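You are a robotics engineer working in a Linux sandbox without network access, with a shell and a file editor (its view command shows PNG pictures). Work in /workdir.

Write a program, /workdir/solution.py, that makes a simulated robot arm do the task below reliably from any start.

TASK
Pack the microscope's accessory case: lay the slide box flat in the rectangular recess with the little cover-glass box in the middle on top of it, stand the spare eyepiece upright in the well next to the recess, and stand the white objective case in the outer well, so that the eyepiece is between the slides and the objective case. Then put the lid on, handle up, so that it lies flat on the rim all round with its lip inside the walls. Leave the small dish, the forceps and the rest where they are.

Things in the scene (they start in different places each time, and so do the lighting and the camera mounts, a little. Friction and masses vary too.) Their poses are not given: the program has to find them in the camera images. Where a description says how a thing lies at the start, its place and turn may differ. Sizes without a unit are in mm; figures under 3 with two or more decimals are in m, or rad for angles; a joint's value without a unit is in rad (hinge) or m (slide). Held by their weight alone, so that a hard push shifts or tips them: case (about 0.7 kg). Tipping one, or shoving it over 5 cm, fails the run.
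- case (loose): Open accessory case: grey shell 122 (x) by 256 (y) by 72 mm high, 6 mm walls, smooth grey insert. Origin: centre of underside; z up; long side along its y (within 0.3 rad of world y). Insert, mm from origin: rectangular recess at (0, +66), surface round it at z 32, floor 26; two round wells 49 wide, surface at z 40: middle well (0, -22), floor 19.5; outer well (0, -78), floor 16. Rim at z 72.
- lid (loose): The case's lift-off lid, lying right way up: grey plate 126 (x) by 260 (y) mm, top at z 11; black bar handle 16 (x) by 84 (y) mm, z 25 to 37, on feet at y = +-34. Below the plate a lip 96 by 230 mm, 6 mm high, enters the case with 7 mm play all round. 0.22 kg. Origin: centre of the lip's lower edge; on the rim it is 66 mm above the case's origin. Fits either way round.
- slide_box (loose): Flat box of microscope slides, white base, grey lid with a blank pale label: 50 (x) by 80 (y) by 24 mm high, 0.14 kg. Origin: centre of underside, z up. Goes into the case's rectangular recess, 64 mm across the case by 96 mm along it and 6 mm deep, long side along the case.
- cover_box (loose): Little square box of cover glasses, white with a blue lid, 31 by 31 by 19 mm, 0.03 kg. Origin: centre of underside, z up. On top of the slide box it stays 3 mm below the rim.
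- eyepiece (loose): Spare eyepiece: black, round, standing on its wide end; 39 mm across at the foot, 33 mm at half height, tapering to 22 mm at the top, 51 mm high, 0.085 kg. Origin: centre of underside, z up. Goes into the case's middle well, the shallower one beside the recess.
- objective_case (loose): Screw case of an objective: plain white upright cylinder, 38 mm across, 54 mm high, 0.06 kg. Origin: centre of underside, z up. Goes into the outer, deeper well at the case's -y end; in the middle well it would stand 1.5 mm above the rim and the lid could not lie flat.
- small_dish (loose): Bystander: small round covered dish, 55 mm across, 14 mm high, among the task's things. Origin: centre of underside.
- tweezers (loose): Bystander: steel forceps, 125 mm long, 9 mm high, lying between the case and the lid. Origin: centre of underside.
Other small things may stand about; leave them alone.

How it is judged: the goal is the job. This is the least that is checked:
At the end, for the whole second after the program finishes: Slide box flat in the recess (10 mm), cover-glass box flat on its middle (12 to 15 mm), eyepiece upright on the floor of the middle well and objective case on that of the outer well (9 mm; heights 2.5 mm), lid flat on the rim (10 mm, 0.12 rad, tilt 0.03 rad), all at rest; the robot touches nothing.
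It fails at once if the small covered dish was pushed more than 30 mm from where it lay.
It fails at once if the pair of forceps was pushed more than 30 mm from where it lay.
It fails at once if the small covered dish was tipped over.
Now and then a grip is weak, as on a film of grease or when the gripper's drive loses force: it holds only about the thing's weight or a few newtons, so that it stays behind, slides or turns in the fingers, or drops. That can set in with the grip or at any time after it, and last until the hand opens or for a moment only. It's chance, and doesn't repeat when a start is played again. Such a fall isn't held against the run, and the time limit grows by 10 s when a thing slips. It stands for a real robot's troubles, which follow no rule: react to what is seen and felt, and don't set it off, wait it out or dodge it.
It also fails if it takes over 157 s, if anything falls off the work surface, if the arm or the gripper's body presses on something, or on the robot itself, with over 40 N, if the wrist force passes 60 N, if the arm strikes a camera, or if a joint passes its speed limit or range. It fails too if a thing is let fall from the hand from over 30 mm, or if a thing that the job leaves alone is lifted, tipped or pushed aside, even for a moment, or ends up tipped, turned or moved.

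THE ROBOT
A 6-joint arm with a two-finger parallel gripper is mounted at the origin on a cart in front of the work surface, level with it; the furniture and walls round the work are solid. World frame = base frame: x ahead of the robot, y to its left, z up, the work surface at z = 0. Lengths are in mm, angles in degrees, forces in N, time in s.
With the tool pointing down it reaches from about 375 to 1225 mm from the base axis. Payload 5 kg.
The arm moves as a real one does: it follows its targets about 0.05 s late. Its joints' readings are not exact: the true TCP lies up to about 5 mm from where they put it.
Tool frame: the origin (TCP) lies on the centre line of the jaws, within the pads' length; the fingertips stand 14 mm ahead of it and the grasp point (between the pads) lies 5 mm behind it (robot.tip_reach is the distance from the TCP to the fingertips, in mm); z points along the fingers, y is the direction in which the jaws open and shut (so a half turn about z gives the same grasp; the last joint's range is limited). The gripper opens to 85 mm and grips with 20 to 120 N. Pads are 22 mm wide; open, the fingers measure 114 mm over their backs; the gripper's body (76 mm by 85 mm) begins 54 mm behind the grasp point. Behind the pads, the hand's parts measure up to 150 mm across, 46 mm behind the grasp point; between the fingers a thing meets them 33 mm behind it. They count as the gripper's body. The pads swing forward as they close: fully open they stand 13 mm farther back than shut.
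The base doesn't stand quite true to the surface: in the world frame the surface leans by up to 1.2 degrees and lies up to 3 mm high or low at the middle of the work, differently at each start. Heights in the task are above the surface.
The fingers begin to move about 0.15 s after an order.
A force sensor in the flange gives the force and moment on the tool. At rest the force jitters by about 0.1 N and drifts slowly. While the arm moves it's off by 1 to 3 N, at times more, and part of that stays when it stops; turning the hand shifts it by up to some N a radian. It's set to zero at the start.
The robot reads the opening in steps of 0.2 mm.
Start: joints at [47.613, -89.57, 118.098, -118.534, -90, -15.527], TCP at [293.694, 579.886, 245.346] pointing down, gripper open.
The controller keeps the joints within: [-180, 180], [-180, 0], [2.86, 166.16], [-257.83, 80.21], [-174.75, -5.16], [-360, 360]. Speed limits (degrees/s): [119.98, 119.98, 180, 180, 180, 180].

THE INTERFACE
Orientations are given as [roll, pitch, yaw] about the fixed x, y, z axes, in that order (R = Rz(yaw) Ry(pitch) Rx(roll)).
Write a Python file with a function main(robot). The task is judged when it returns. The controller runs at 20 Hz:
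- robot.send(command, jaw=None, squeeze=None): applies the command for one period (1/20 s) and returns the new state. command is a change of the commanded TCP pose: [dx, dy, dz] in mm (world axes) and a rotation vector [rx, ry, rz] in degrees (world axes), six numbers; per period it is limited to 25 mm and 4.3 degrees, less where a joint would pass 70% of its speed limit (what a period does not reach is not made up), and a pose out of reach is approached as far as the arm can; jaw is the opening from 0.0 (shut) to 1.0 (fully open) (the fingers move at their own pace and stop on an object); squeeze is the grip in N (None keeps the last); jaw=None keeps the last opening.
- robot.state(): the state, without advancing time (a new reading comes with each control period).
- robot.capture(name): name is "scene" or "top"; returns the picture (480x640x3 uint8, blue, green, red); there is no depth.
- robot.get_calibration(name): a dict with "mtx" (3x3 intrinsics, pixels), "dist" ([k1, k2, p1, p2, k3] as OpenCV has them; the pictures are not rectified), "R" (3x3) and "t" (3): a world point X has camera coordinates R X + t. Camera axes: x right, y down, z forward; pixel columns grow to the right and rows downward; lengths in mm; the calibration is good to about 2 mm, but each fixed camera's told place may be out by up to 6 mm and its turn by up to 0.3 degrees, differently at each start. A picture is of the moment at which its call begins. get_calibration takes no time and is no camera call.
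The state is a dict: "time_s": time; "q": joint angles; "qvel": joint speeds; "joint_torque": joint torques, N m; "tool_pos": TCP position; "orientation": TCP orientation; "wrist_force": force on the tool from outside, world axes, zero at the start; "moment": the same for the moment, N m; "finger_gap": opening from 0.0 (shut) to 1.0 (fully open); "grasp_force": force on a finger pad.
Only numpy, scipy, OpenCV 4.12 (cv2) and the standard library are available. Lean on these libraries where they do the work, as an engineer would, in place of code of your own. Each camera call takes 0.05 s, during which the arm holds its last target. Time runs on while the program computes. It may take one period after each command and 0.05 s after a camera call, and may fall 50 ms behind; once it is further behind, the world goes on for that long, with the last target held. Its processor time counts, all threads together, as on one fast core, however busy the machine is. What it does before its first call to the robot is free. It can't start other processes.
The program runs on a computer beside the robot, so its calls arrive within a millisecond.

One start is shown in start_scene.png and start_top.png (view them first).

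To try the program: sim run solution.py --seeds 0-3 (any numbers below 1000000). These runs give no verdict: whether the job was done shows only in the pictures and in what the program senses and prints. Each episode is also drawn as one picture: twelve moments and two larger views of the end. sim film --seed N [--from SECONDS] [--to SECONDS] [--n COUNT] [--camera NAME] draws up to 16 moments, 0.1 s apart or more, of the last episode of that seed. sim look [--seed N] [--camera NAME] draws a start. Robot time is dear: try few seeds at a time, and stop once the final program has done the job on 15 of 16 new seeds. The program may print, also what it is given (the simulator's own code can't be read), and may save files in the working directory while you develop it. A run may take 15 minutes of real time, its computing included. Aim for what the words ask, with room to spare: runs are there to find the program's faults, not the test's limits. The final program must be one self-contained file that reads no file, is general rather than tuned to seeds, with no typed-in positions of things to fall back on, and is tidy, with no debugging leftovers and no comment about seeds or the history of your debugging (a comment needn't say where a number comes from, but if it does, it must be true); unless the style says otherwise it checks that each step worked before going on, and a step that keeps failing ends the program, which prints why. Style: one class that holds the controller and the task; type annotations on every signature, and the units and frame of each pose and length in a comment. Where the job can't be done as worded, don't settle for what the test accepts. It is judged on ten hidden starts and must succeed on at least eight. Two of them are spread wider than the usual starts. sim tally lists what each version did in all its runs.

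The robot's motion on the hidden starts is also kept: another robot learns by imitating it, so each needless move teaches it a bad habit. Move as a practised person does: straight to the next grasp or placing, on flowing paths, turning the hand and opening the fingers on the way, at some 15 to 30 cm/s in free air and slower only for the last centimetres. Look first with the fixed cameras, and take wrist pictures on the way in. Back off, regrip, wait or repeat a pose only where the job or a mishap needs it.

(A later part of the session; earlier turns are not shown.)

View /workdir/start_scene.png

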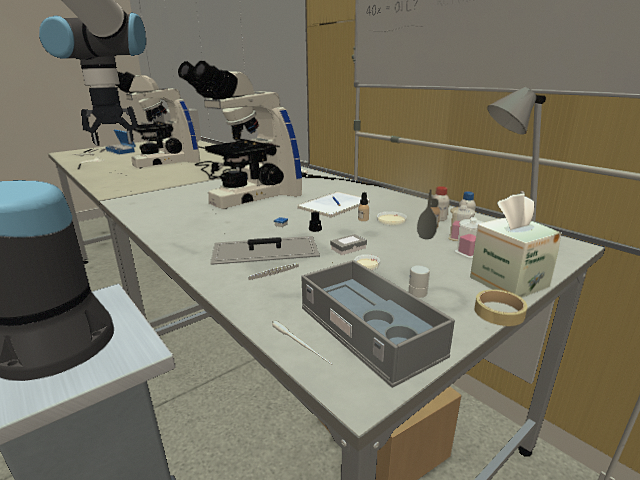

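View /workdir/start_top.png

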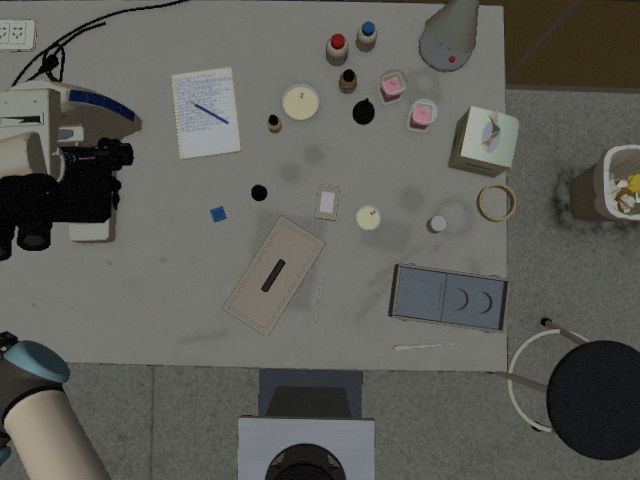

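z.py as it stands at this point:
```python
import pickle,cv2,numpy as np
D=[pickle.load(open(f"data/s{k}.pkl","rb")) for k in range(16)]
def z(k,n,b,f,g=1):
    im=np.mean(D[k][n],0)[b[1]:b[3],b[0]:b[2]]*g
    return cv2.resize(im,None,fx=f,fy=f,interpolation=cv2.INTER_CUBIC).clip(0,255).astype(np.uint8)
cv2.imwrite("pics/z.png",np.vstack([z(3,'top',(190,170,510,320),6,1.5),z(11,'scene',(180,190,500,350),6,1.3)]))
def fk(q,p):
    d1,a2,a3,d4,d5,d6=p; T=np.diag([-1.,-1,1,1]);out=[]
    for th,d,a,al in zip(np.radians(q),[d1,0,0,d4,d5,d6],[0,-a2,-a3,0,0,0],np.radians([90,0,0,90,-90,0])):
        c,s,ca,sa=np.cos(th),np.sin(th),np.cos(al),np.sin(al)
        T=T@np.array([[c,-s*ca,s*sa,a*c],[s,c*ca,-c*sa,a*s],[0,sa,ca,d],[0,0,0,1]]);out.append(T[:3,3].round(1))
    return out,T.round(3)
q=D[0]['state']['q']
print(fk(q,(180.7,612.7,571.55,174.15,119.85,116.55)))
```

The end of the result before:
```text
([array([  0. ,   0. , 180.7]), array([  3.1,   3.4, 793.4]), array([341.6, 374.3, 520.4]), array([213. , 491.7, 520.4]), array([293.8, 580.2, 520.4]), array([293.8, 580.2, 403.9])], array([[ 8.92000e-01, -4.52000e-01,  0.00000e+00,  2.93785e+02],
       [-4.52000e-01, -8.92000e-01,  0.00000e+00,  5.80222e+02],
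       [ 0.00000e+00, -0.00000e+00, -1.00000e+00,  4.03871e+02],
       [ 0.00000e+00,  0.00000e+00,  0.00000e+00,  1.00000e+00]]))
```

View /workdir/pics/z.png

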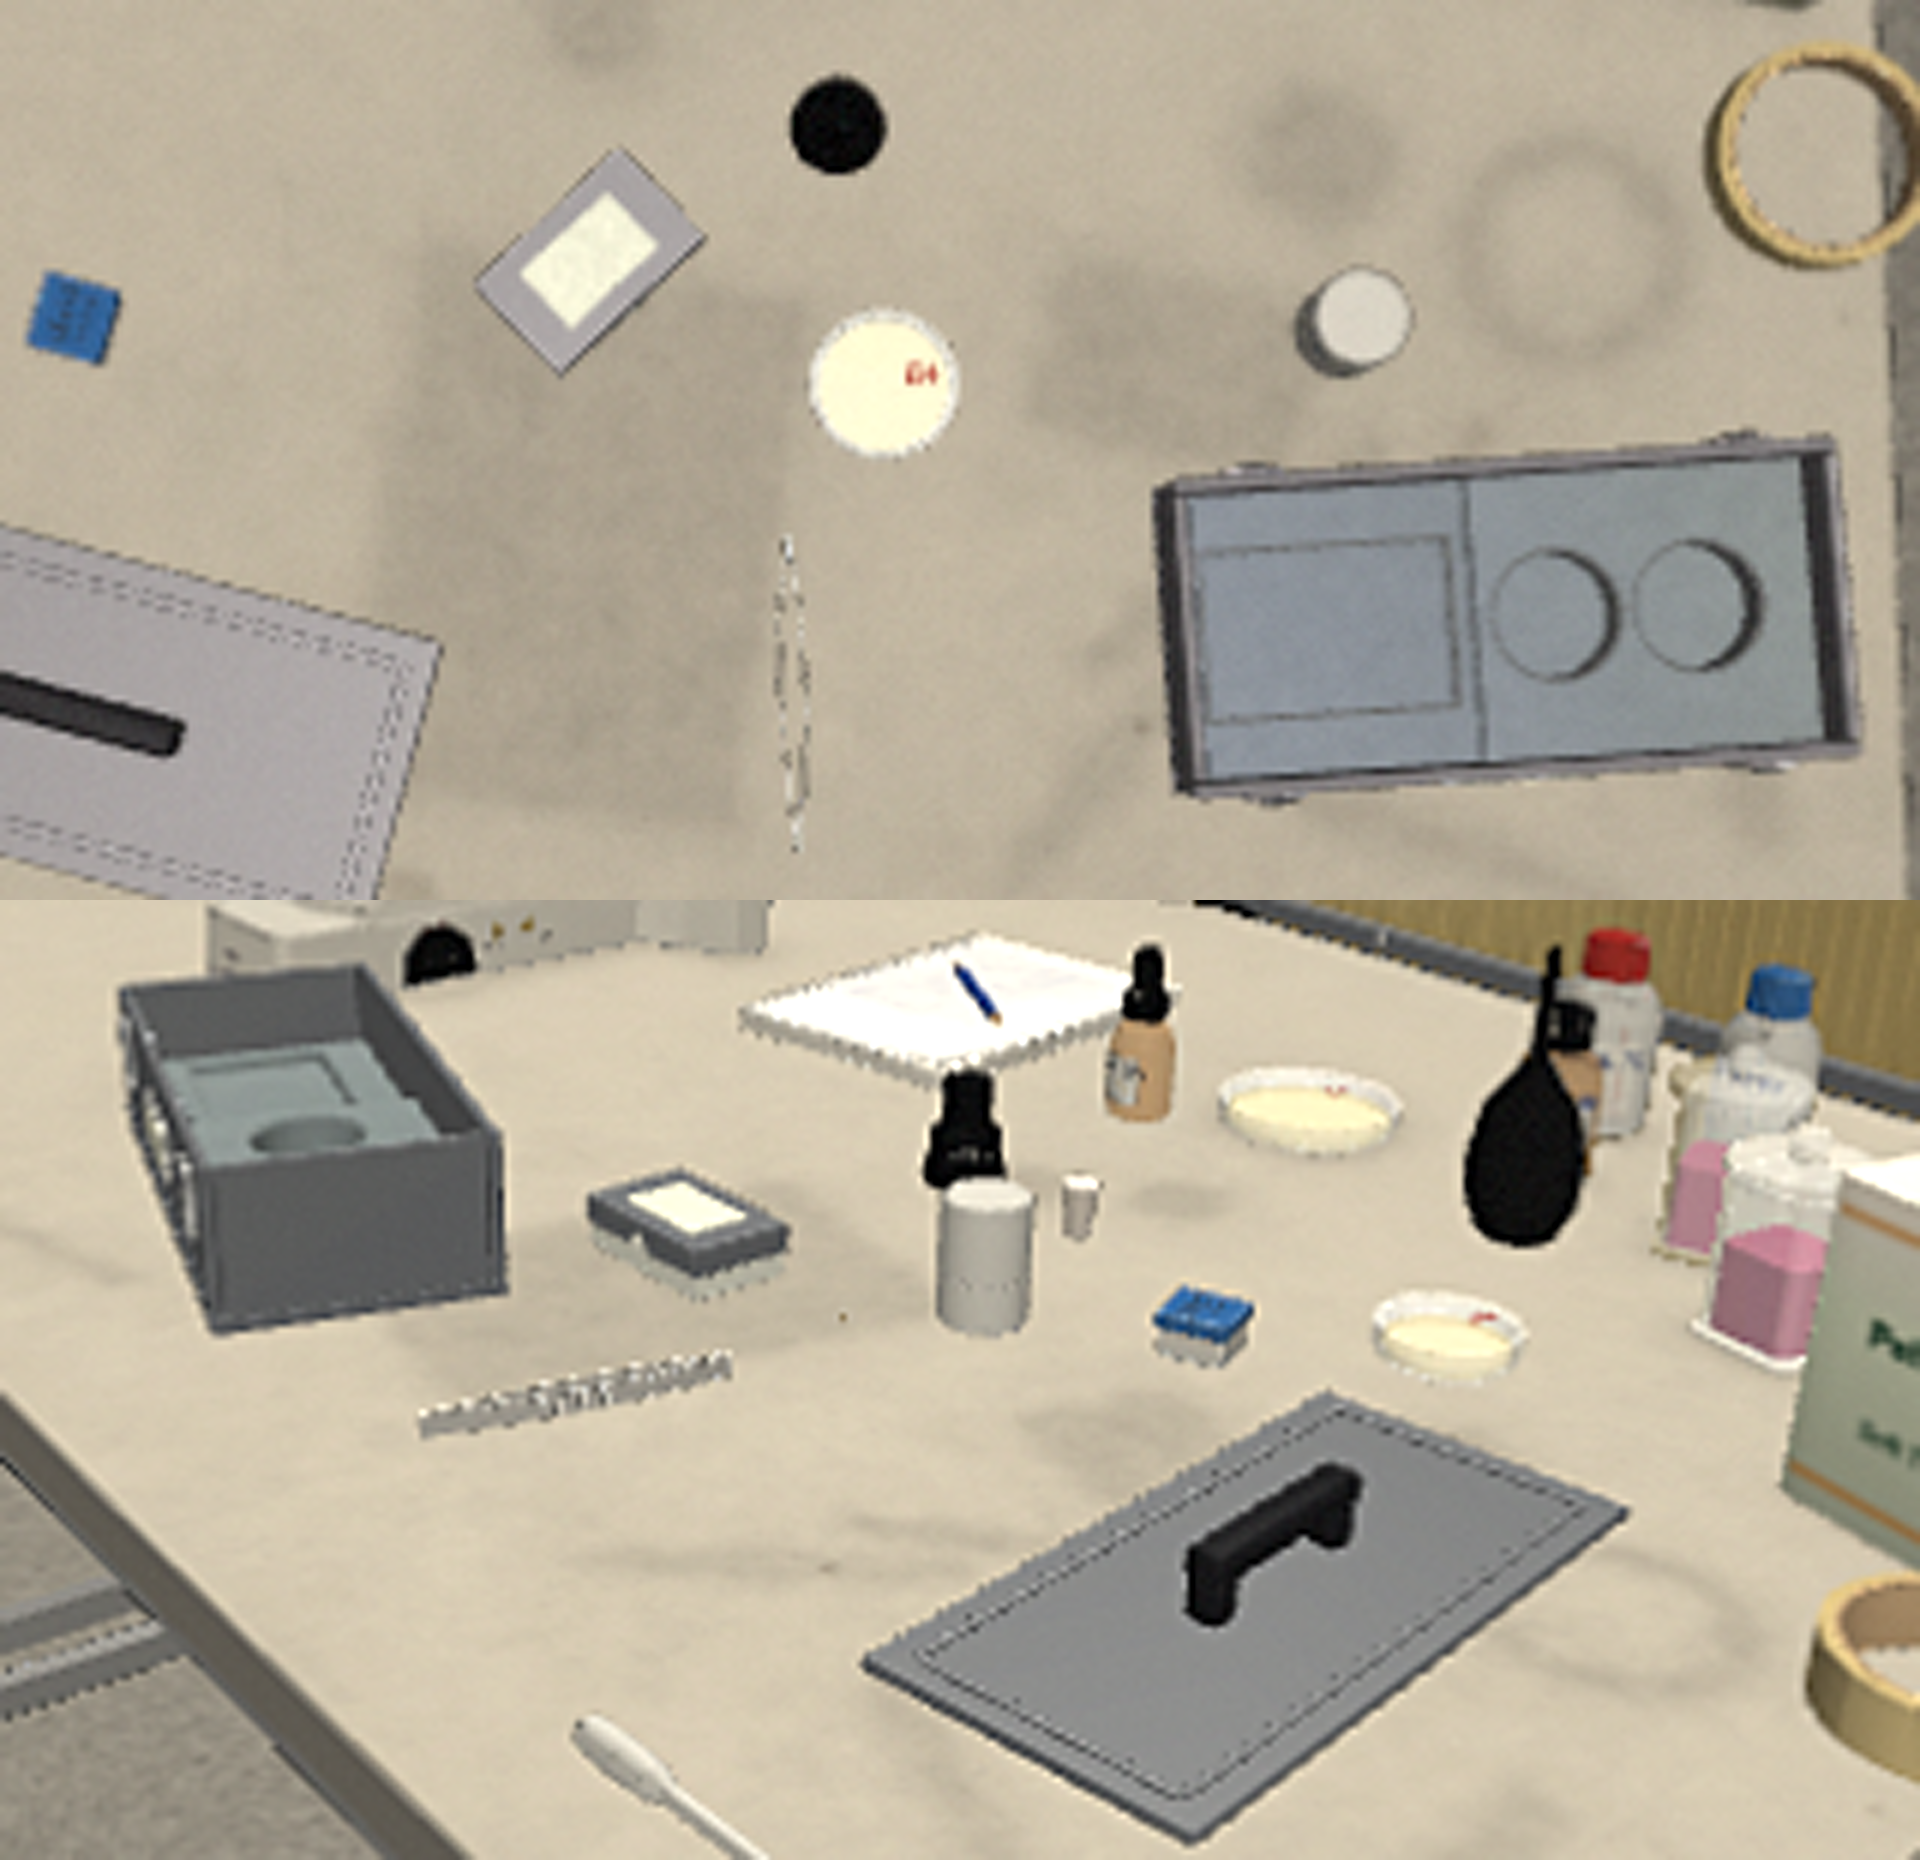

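```bash
cd /workdir; cat > fly.py <<'E'
import numpy as np, cv2, pickle, time, os
def main(robot):
    d=dict(cal={n:robot.get_calibration(n) for n in("top","scene")},shots=[],log=[])
    s=robot.state(); cmd=np.r_[s['tool_pos'],s['orientation'][2]]
    def shot():
        for n in("top","scene"):
            s=robot.state(); d['shots'].append((n,s,robot.capture(n)))
    def go(p,jaw=None,v=250,sh=True):
        nonlocal cmd
        p=np.array(p,float); a=cmd.copy(); T=max(np.linalg.norm((p-a)[:3])/v*1.5,abs(p[3]-a[3])/50,0.5); n=int(T*20)
        for i in range(1,n+1):
            u=i/n; x=a+(p-a)*(3*u*u-2*u**3); e=x-cmd; cmd=x
            d['log'].append((x,robot.send([*e[:3],0,0,e[3]],jaw=jaw)))
        for i in range(8): d['log'].append((x,robot.send([0]*6)))
        if sh: shot()
    shot()
    go([400,250,200,63]); go([520,150,120,90],.75); go([680,100,100,45],.75);go([680,-100,100,0],.6);go([680,-100,100,-45],.4)
    go([520,-200,130,-90],0.0); go([450,0,100,0],1.0); go([450,0,100,90],.75)
    pickle.dump(d,open(f"data/fly{time.time_ns()}.pkl","wb"))
E
sim run fly.py --seeds 3; cat > z.py <<'E'
import pickle,cv2,numpy as np,glob
d=pickle.load(open(sorted(glob.glob("data/fly*"))[-1],"rb"))
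for n in("top","scene"):
    ims=[i for m,s,i in d['shots'] if m==n]
    cv2.imwrite(f"pics/z{n}.png",np.vstack([np.hstack(ims[i*3:i*3+3]) for i in range(3)]))
for x,s in d['log'][:100:2]: print(s['time_s'],x.round(1),(s['tool_pos']-x[:3]).round(1),s['orientation'].round(2),s['wrist_force'].round(1),round(s['finger_gap'],3))
E
python3 z.py
```

View /workdir/pics/ztop.png

View /workdir/pics/zscene.png

```text
seed 3: ran (16.3 s)
  peaks (forces smoothed over 0.04 s; joint_speed as a share of its limit): {'wrist_N': 1.38, 'joint_speed': 0.41}
seed 3 drawn, picture: /workdir/pics/film_17_3.png
1 run
0.15 [293.9 579.3 245.3  63.1] [-0.1  0.4  0.1] [ 1.800e+02 -1.000e-02  6.314e+01] [-0.2  0.3  0.1] 1.0
0.25 [295.3 574.9 244.7  63.1] [-0.7  2.3  0.3] [ 1.800e+02 -1.000e-02  6.314e+01] [-1.2  1.3 -0.4] 1.0
0.35 [298.  566.4 243.5  63.1] [-1.2  4.   0.6] [ 1.800e+02 -1.000e-02  6.314e+01] [-0.3  0.4 -1.4] 1.0
0.45 [301.9 554.3 241.8  63.1] [-1.7  5.4  0.7] [ 1.800e+02 -1.000e-02  6.314e+01] [-1.   0.4 -0.8] 1.0
0.55 [306.8 539.2 239.7  63.1] [-2.1  6.7  0.9] [ 1.800e+02 -1.000e-02  6.313e+01] [0.3 0.8 0.4] 1.0
0.65 [312.5 521.4 237.3  63.1] [-2.4  7.7  1.1] [ 1.800e+02 -1.000e-02  6.313e+01] [-0.1  0.6 -0.2] 1.0
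0.75 [319.  501.4 234.6  63.1] [-2.7  8.6  1.2] [ 1.800e+02 -1.000e-02  6.312e+01] [-0.3  0.8 -0.4] 1.0
0.85 [326.  479.7 231.6  63.1] [-2.9  9.2  1.3] [ 1.800e+02 -1.000e-02  6.311e+01] [-0.4  2.4 -1.6] 1.0
0.95 [333.4 456.8 228.4  63.1] [-3.1  9.7  1.4] [ 1.80e+02 -1.00e-02  6.31e+01] [ 0.   0.6 -0.9] 1.0
1.05 [341.  433.  225.2  63.1] [-3.2 10.   1.4] [ 1.800e+02 -1.000e-02  6.309e+01] [-0.4  1.  -2.3] 1.0
1.15 [348.8 408.9 221.8  63.1] [-3.2 10.1  1.4] [ 1.800e+02 -1.000e-02  6.307e+01] [-0.8  0.4 -1. ] 1.0
1.25 [356.5 384.9 218.5  63.1] [-3.2 10.   1.4] [ 1.800e+02 -1.000e-02  6.307e+01] [-0.9 -0.2 -0.2] 1.0
1.35 [364.1 361.5 215.3  63. ] [-3.1  9.7  1.4] [ 1.800e+02 -1.000e-02  6.305e+01] [-0.6 -0.8  0.8] 1.0
1.45 [371.3 339.1 212.3  63. ] [-3.   9.2  1.3] [ 1.800e+02 -1.000e-02  6.304e+01] [ 1.  -0.4 -0.2] 1.0
1.55 [378.  318.2 209.4  63. ] [-2.7  8.6  1.2] [ 1.800e+02 -1.000e-02  6.303e+01] [ 0.1 -1.3 -1. ] 1.0
1.65 [384.1 299.3 206.8  63. ] [-2.5  7.7  1.1] [ 1.800e+02 -1.000e-02  6.302e+01] [-1.2  0.2 -0.4] 1.0
1.75 [389.4 282.8 204.5  63. ] [-2.1  6.6  1. ] [ 1.7999e+02 -1.0000e-02  6.3010e+01] [ 0.5 -1.   0.4] 1.0
1.85 [393.8 269.1 202.6  63. ] [-1.7  5.4  0.7] [180.  -0.  63.] [ 0.  -1.4 -0.4] 1.0
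1.95 [397.2 258.8 201.2  63. ] [-1.3  3.9  0.5] [180.    -0.    62.99] [ 0.4 -2.1 -0.5] 1.0
2.05 [399.3 252.3 200.3  63. ] [-0.7  2.3  0.3] [180.    -0.    62.99] [-0.7 -0.5 -1.1] 1.0
2.15 [400. 250. 200.  63.] [-0.1  0.5  0.1] [180.    -0.    62.99] [-0.6 -0.8 -0.6] 1.0
2.25 [400. 250. 200.  63.] [ 0.  -0.1 -0. ] [180.    -0.    62.99] [-0.8 -0.  -1. ] 1.0
2.35 [400. 250. 200.  63.] [ 0. -0.  0.] [ 1.800e+02 -1.000e-02  6.299e+01] [-0.5 -0.2 -0.7] 1.0
2.45 [400. 250. 200.  63.] [ 0. -0. -0.] [180.  -0.  63.] [-0.6 -0.2 -0.9] 1.0
2.55 [400. 250. 200.  63.] [ 0. -0.  0.] [ 1.8e+02 -1.0e-02  6.3e+01] [-0.7 -0.2 -0.8] 1.0
2.75 [403.1 247.5 198.   63.7] [-1.8  1.5  1.2] [ 1.7999e+02 -1.0000e-02  6.3300e+01] [-0.8  0.5 -0.5] 1.0
2.85 [411.4 240.5 192.4  65.6] [-3.9  3.4  2.8] [ 1.7998e+02 -2.0000e-02  6.4710e+01] [0.1 0.4 0.2] 0.935
2.95 [423.8 230.2 184.1  68.4] [-5.5  4.7  3.9] [ 1.7998e+02 -2.0000e-02  6.7140e+01] [-1.5  0.1 -1.1] 0.775
3.05 [439.  217.5 174.   71.8] [-6.5  5.6  4.5] [ 1.7998e+02 -2.0000e-02  7.0320e+01] [-1.5 -0.6 -0.2] 0.75
3.15 [455.7 203.6 162.9  75.5] [-7.1  6.   4.8] [ 1.7999e+02 -1.0000e-02  7.3950e+01] [-1.8  0.9 -0.3] 0.75
3.25 [472.8 189.4 151.5  79.4] [-7.1  6.   4.8] [ 1.7999e+02 -1.0000e-02  7.7780e+01] [-0.1 -1.1 -1.6] 0.75
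3.35 [488.9 175.9 140.7  83. ] [-6.6  5.5  4.4] [180.    -0.    81.51] [-0.7 -0.6 -1.6] 0.75
3.45 [502.8 164.3 131.4  86.1] [-5.6  4.6  3.7] [-179.99   -0.     84.87] [-1.4  0.3 -1. ] 0.75
3.55 [513.4 155.5 124.4  88.5] [-4.   3.3  2.6] [-179.99   -0.     87.58] [-1.6  1.5 -0.5] 0.75
3.65 [519.2 150.7 120.5  89.8] [-1.9  1.5  1.2] [-179.98   -0.     89.35] [-0.2 -1.1 -0.3] 0.75
3.75 [520. 150. 120.  90.] [ 0.  -0.1 -0.1] [-1.7998e+02 -1.0000e-02  8.9970e+01] [-0.6  0.8 -0.8] 0.75
3.85 [520. 150. 120.  90.] [ 0.  -0.1 -0.1] [-1.7999e+02 -1.0000e-02  8.9990e+01] [-1.1  0.7 -0.5] 0.75
3.95 [520. 150. 120.  90.] [ 0. -0. -0.] [-1.8e+02 -1.0e-02  9.0e+01] [-0.7  0.8 -0.7] 0.75
4.05 [520. 150. 120.  90.] [ 0. -0. -0.] [ 1.8e+02 -1.0e-02  9.0e+01] [-1.1  0.9 -0.5] 0.75
4.25 [521.2 149.6 119.9  89.7] [-0.9  0.3  0.1] [ 1.800e+02 -1.000e-02  8.991e+01] [-1.4  1.1 -0.7] 0.75
4.35 [529.7 147.  118.8  87.3] [-4.5  1.4  0.4] [-1.7999e+02 -1.0000e-02  8.8460e+01] [-2.4 -0.5 -1. ] 0.75
4.45 [545.  142.2 116.9  83. ] [-7.1  2.3  0.9] [ 1.800e+02 -1.000e-02  8.491e+01] [-2.7  0.3  0.5] 0.75
4.55 [565.1 135.9 114.4  77.3] [-8.9  2.8  1.1] [ 1.800e+02 -1.000e-02  7.978e+01] [-1.2  1.7 -0. ] 0.75
4.65 [588.  128.7 111.5  70.9] [-9.9  3.1  1.3] [ 1.800e+02 -1.000e-02  7.361e+01] [-1.   0.4 -0.2] 0.75
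4.75 [612.  121.3 108.5  64.1] [-10.    3.2   1.3] [ 1.800e+02 -1.000e-02  6.695e+01] [ 0.2 -0.1 -1. ] 0.75
4.85 [634.9 114.1 105.6  57.7] [-9.4  2.9  1.2] [ 1.800e+02 -1.000e-02  6.033e+01] [-0.7  0.9 -3.2] 0.75
4.95 [655.  107.8 103.1  52. ] [-8.   2.5  1. ] [180.   -0.   54.3] [-1.7  0.  -1.2] 0.75
5.05 [670.3 103.  101.2  47.7] [-5.7  1.7  0.7] [ 1.800e+02 -1.000e-02  4.939e+01] [ 1.1 -1.3 -1.3] 0.75
5.15 [678.8 100.4 100.1  45.3] [-2.7  0.8  0.4] [ 1.7999e+02 -1.0000e-02  4.6150e+01] [ 0.9 -1.  -0.9] 0.75
5.25 [680. 100. 100.  45.] [ 0.2 -0.1 -0. ] [ 1.7999e+02 -1.0000e-02  4.5020e+01] [ 0.4 -0.5 -0.9] 0.75
```

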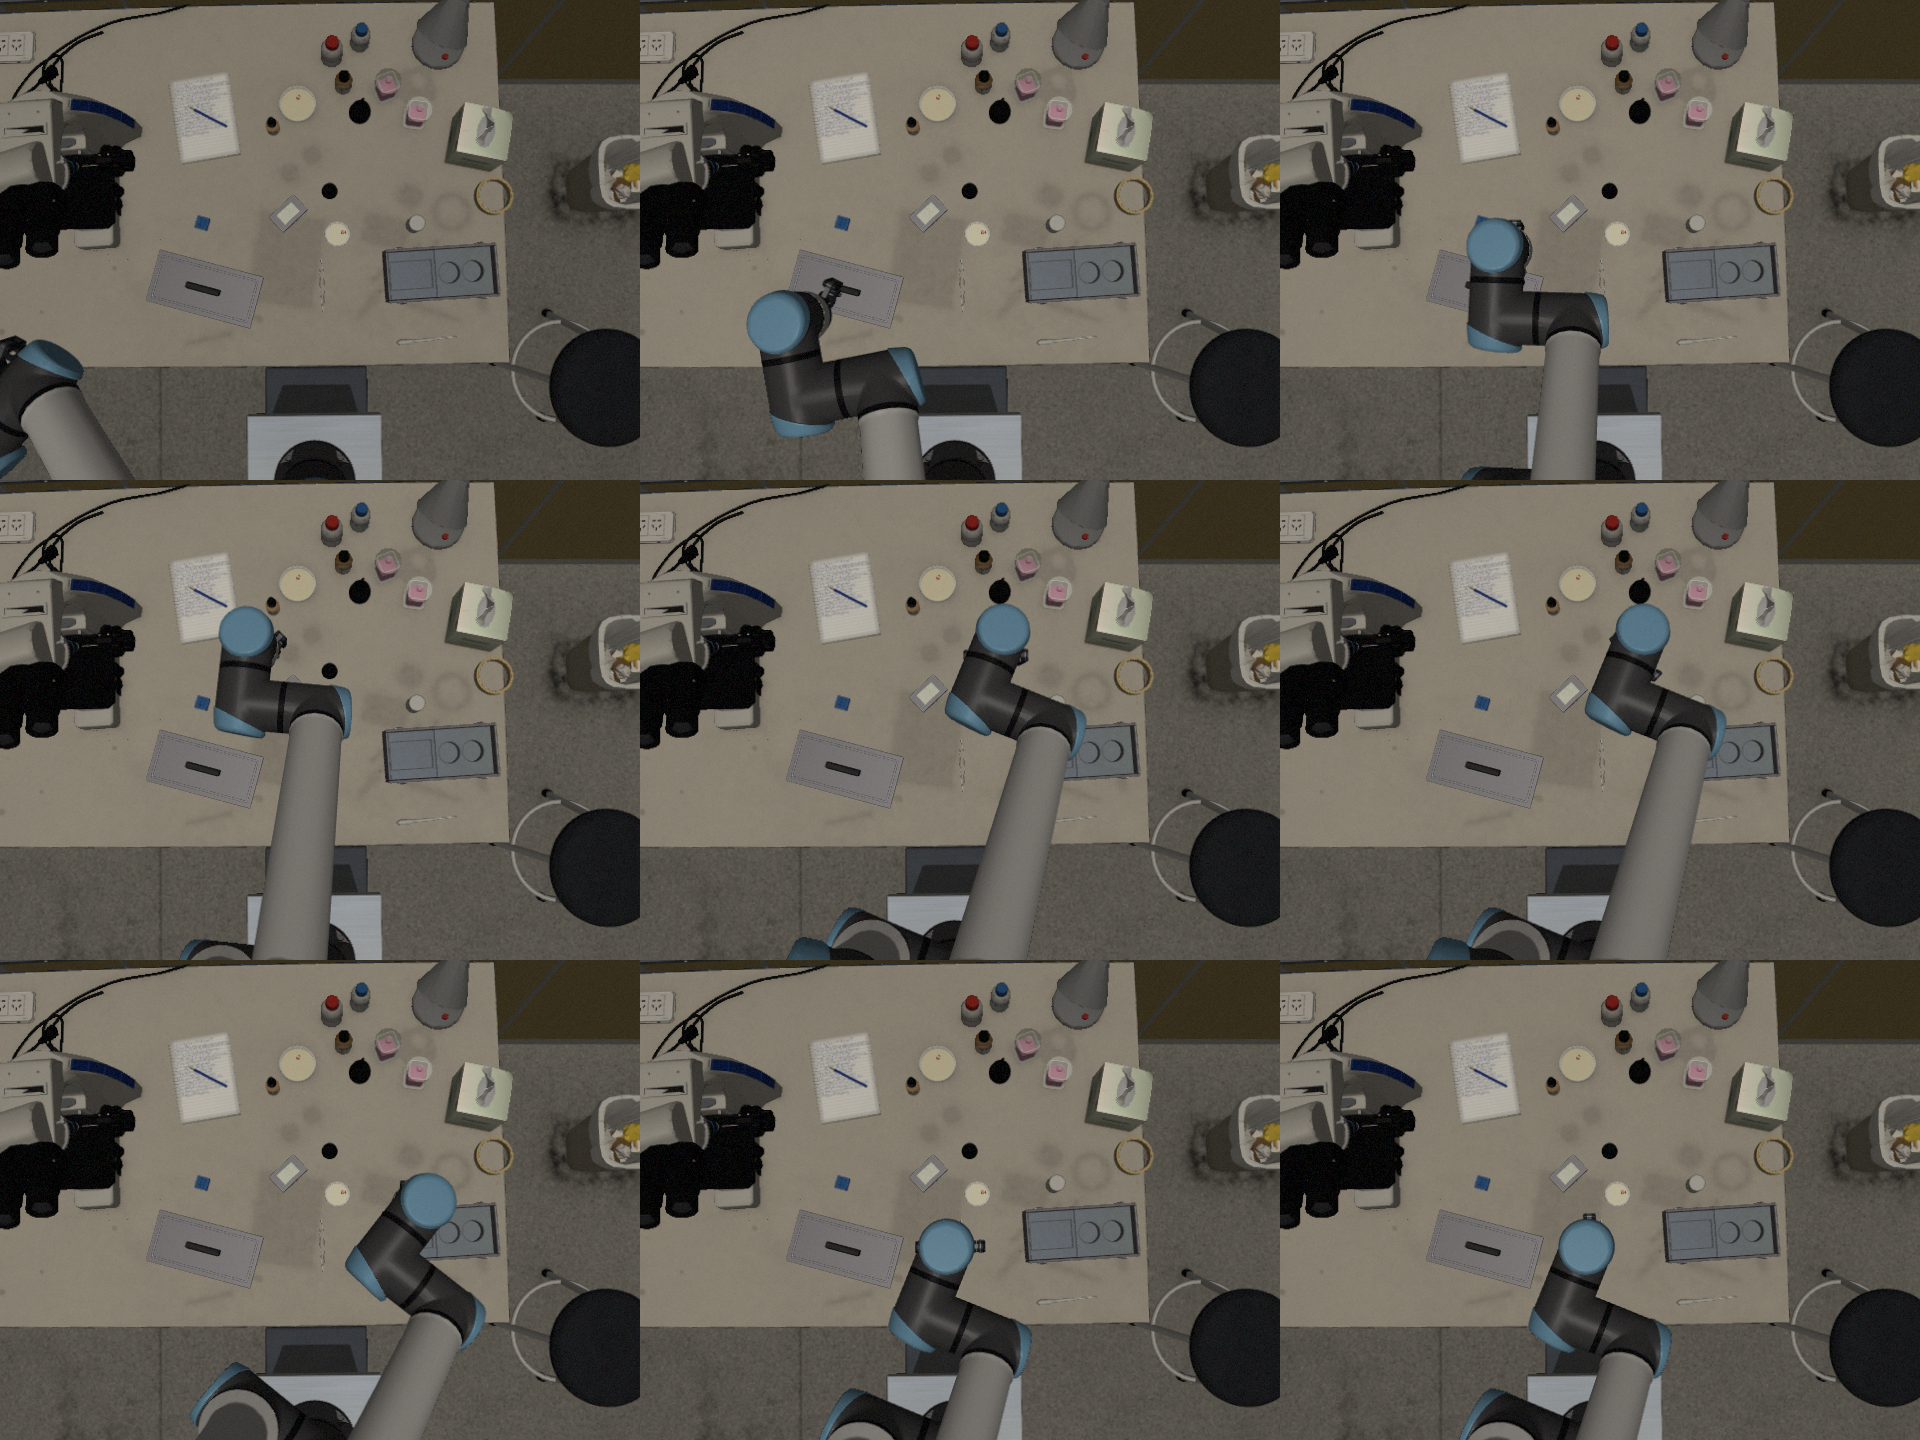

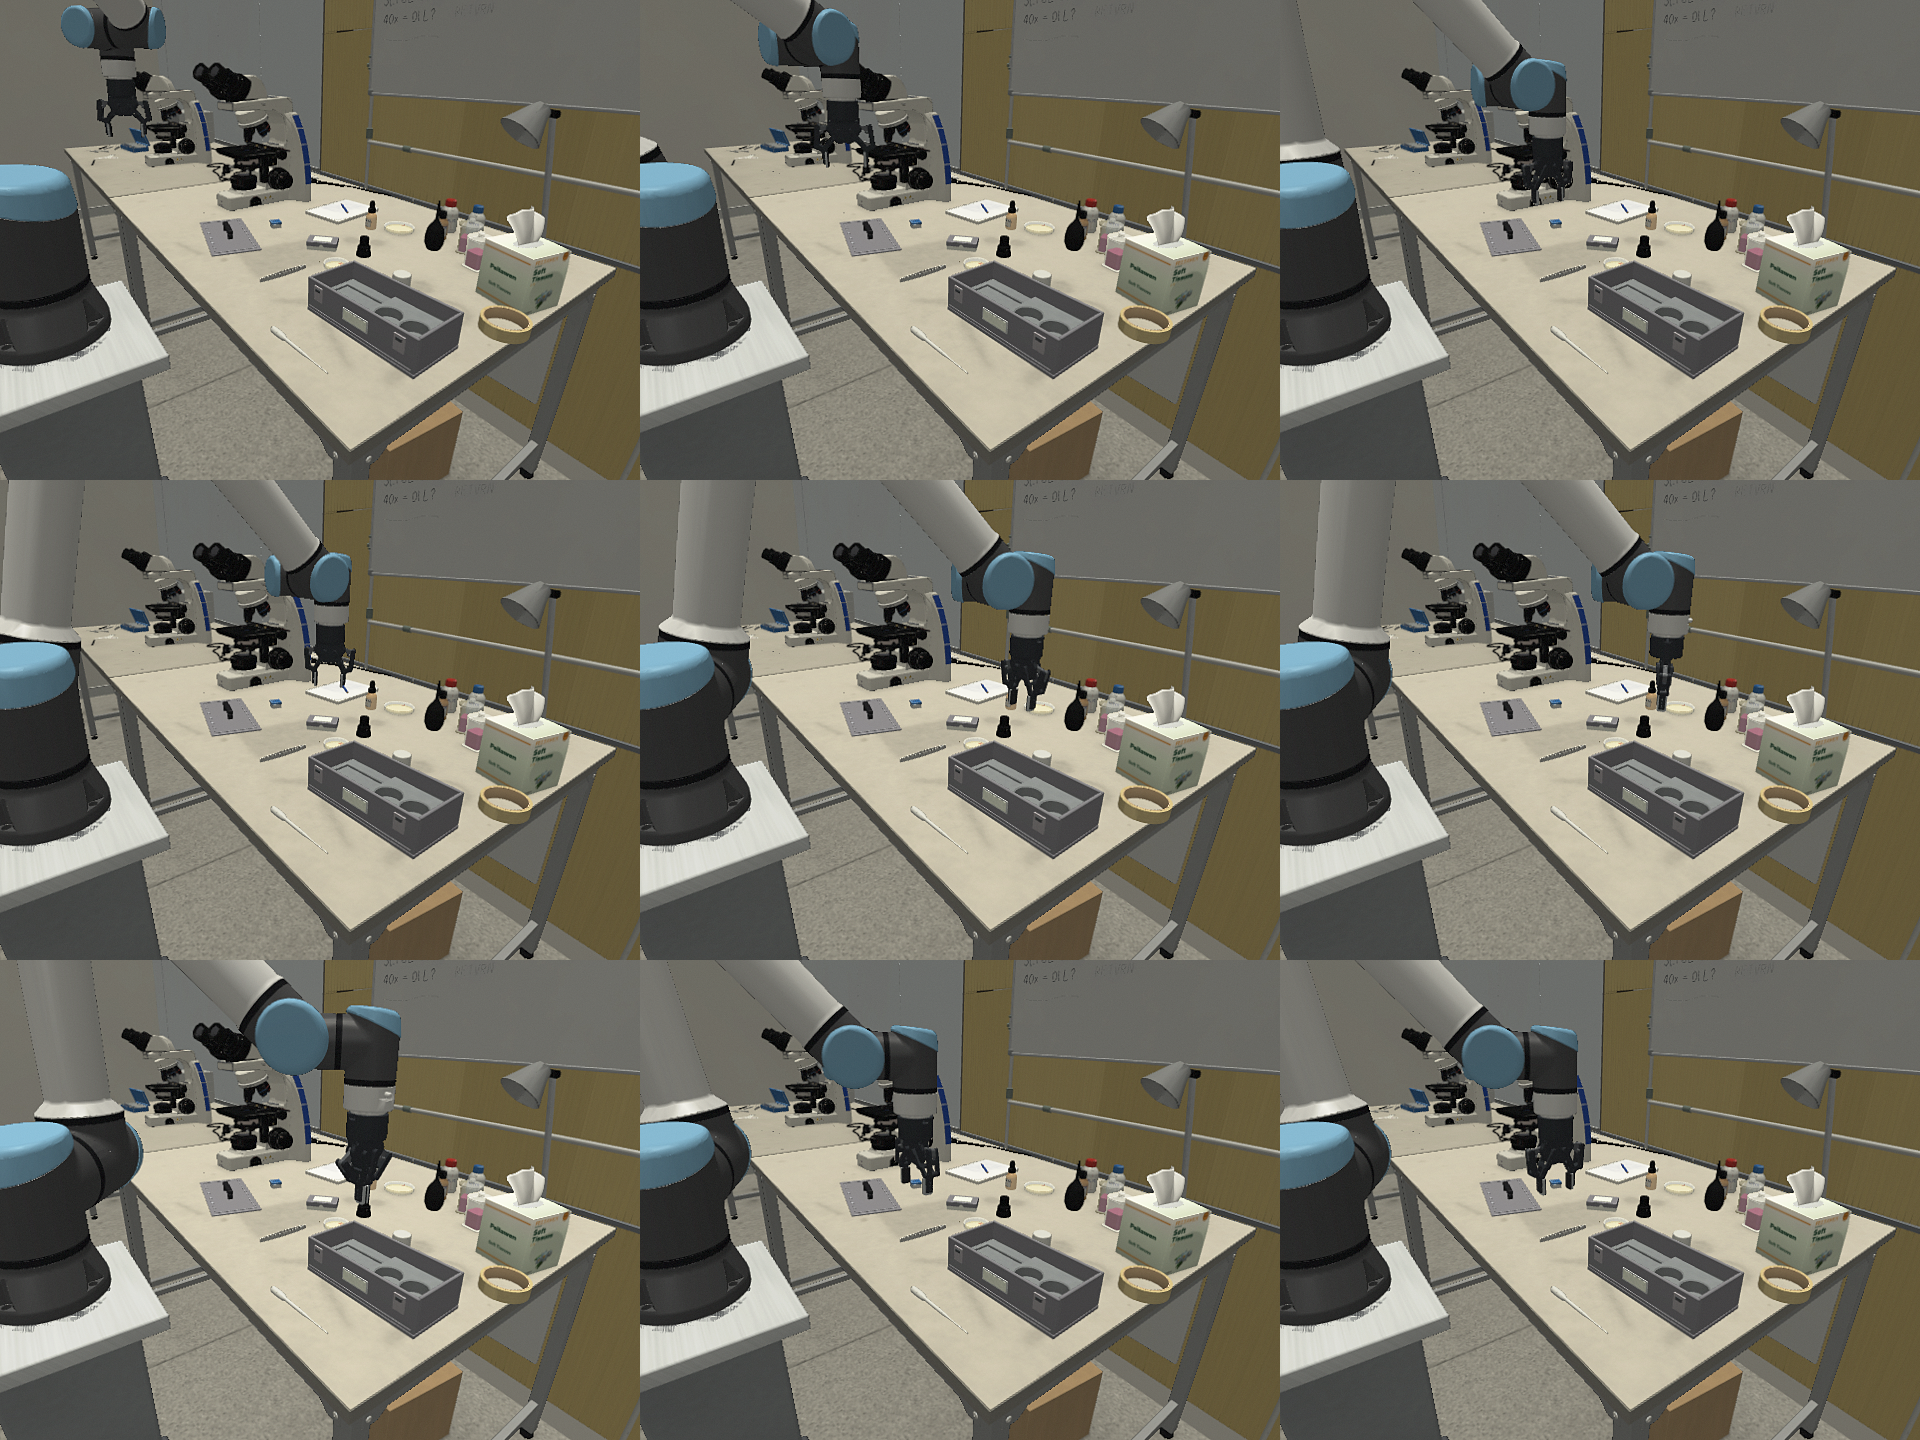

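```bash
cd /workdir; cat > z.py <<'E'
import pickle,cv2,numpy as np,glob
d=pickle.load(open(sorted(glob.glob("data/fly*"))[-1],"rb"))
def pr(c,X): return cv2.projectPoints(np.array(X,float).reshape(-1,3),cv2.Rodrigues(c['R'])[0],c['t'],c['mtx'],c['dist'])[0][:,0]
rows=[]
for n,h,hw,hh,ks in(("top",330,48,48,(1,2,4,6)),("scene",150,48,115,(3,4,6,8))):
    sh=[(s,i) for m,s,i in d['shots'] if m==n]; r=[]
    for k in ks:
        s,i=sh[k]; u,v=pr(d['cal'][n],s['tool_pos']+[0,0,h])[0].astype(int)
        im=cv2.resize(cv2.convertScaleAbs(i[v-hh:v+hh,u-hw:u+hw],alpha=1.6),None,fx=5,fy=5,interpolation=cv2.INTER_CUBIC)
        for z in range(0,350,50):
            p=(pr(d['cal'][n],s['tool_pos']+[0,0,z])[0]-[u-hw,v-hh]+.5)*5
            cv2.circle(im,tuple(p.astype(int)),2,(0,0,255),-1)
        r.append(im)
    rows.append(np.hstack(r))
cv2.imwrite("pics/z.png",np.vstack(rows))
E
python3 z.py
```

View /workdir/pics/z.png

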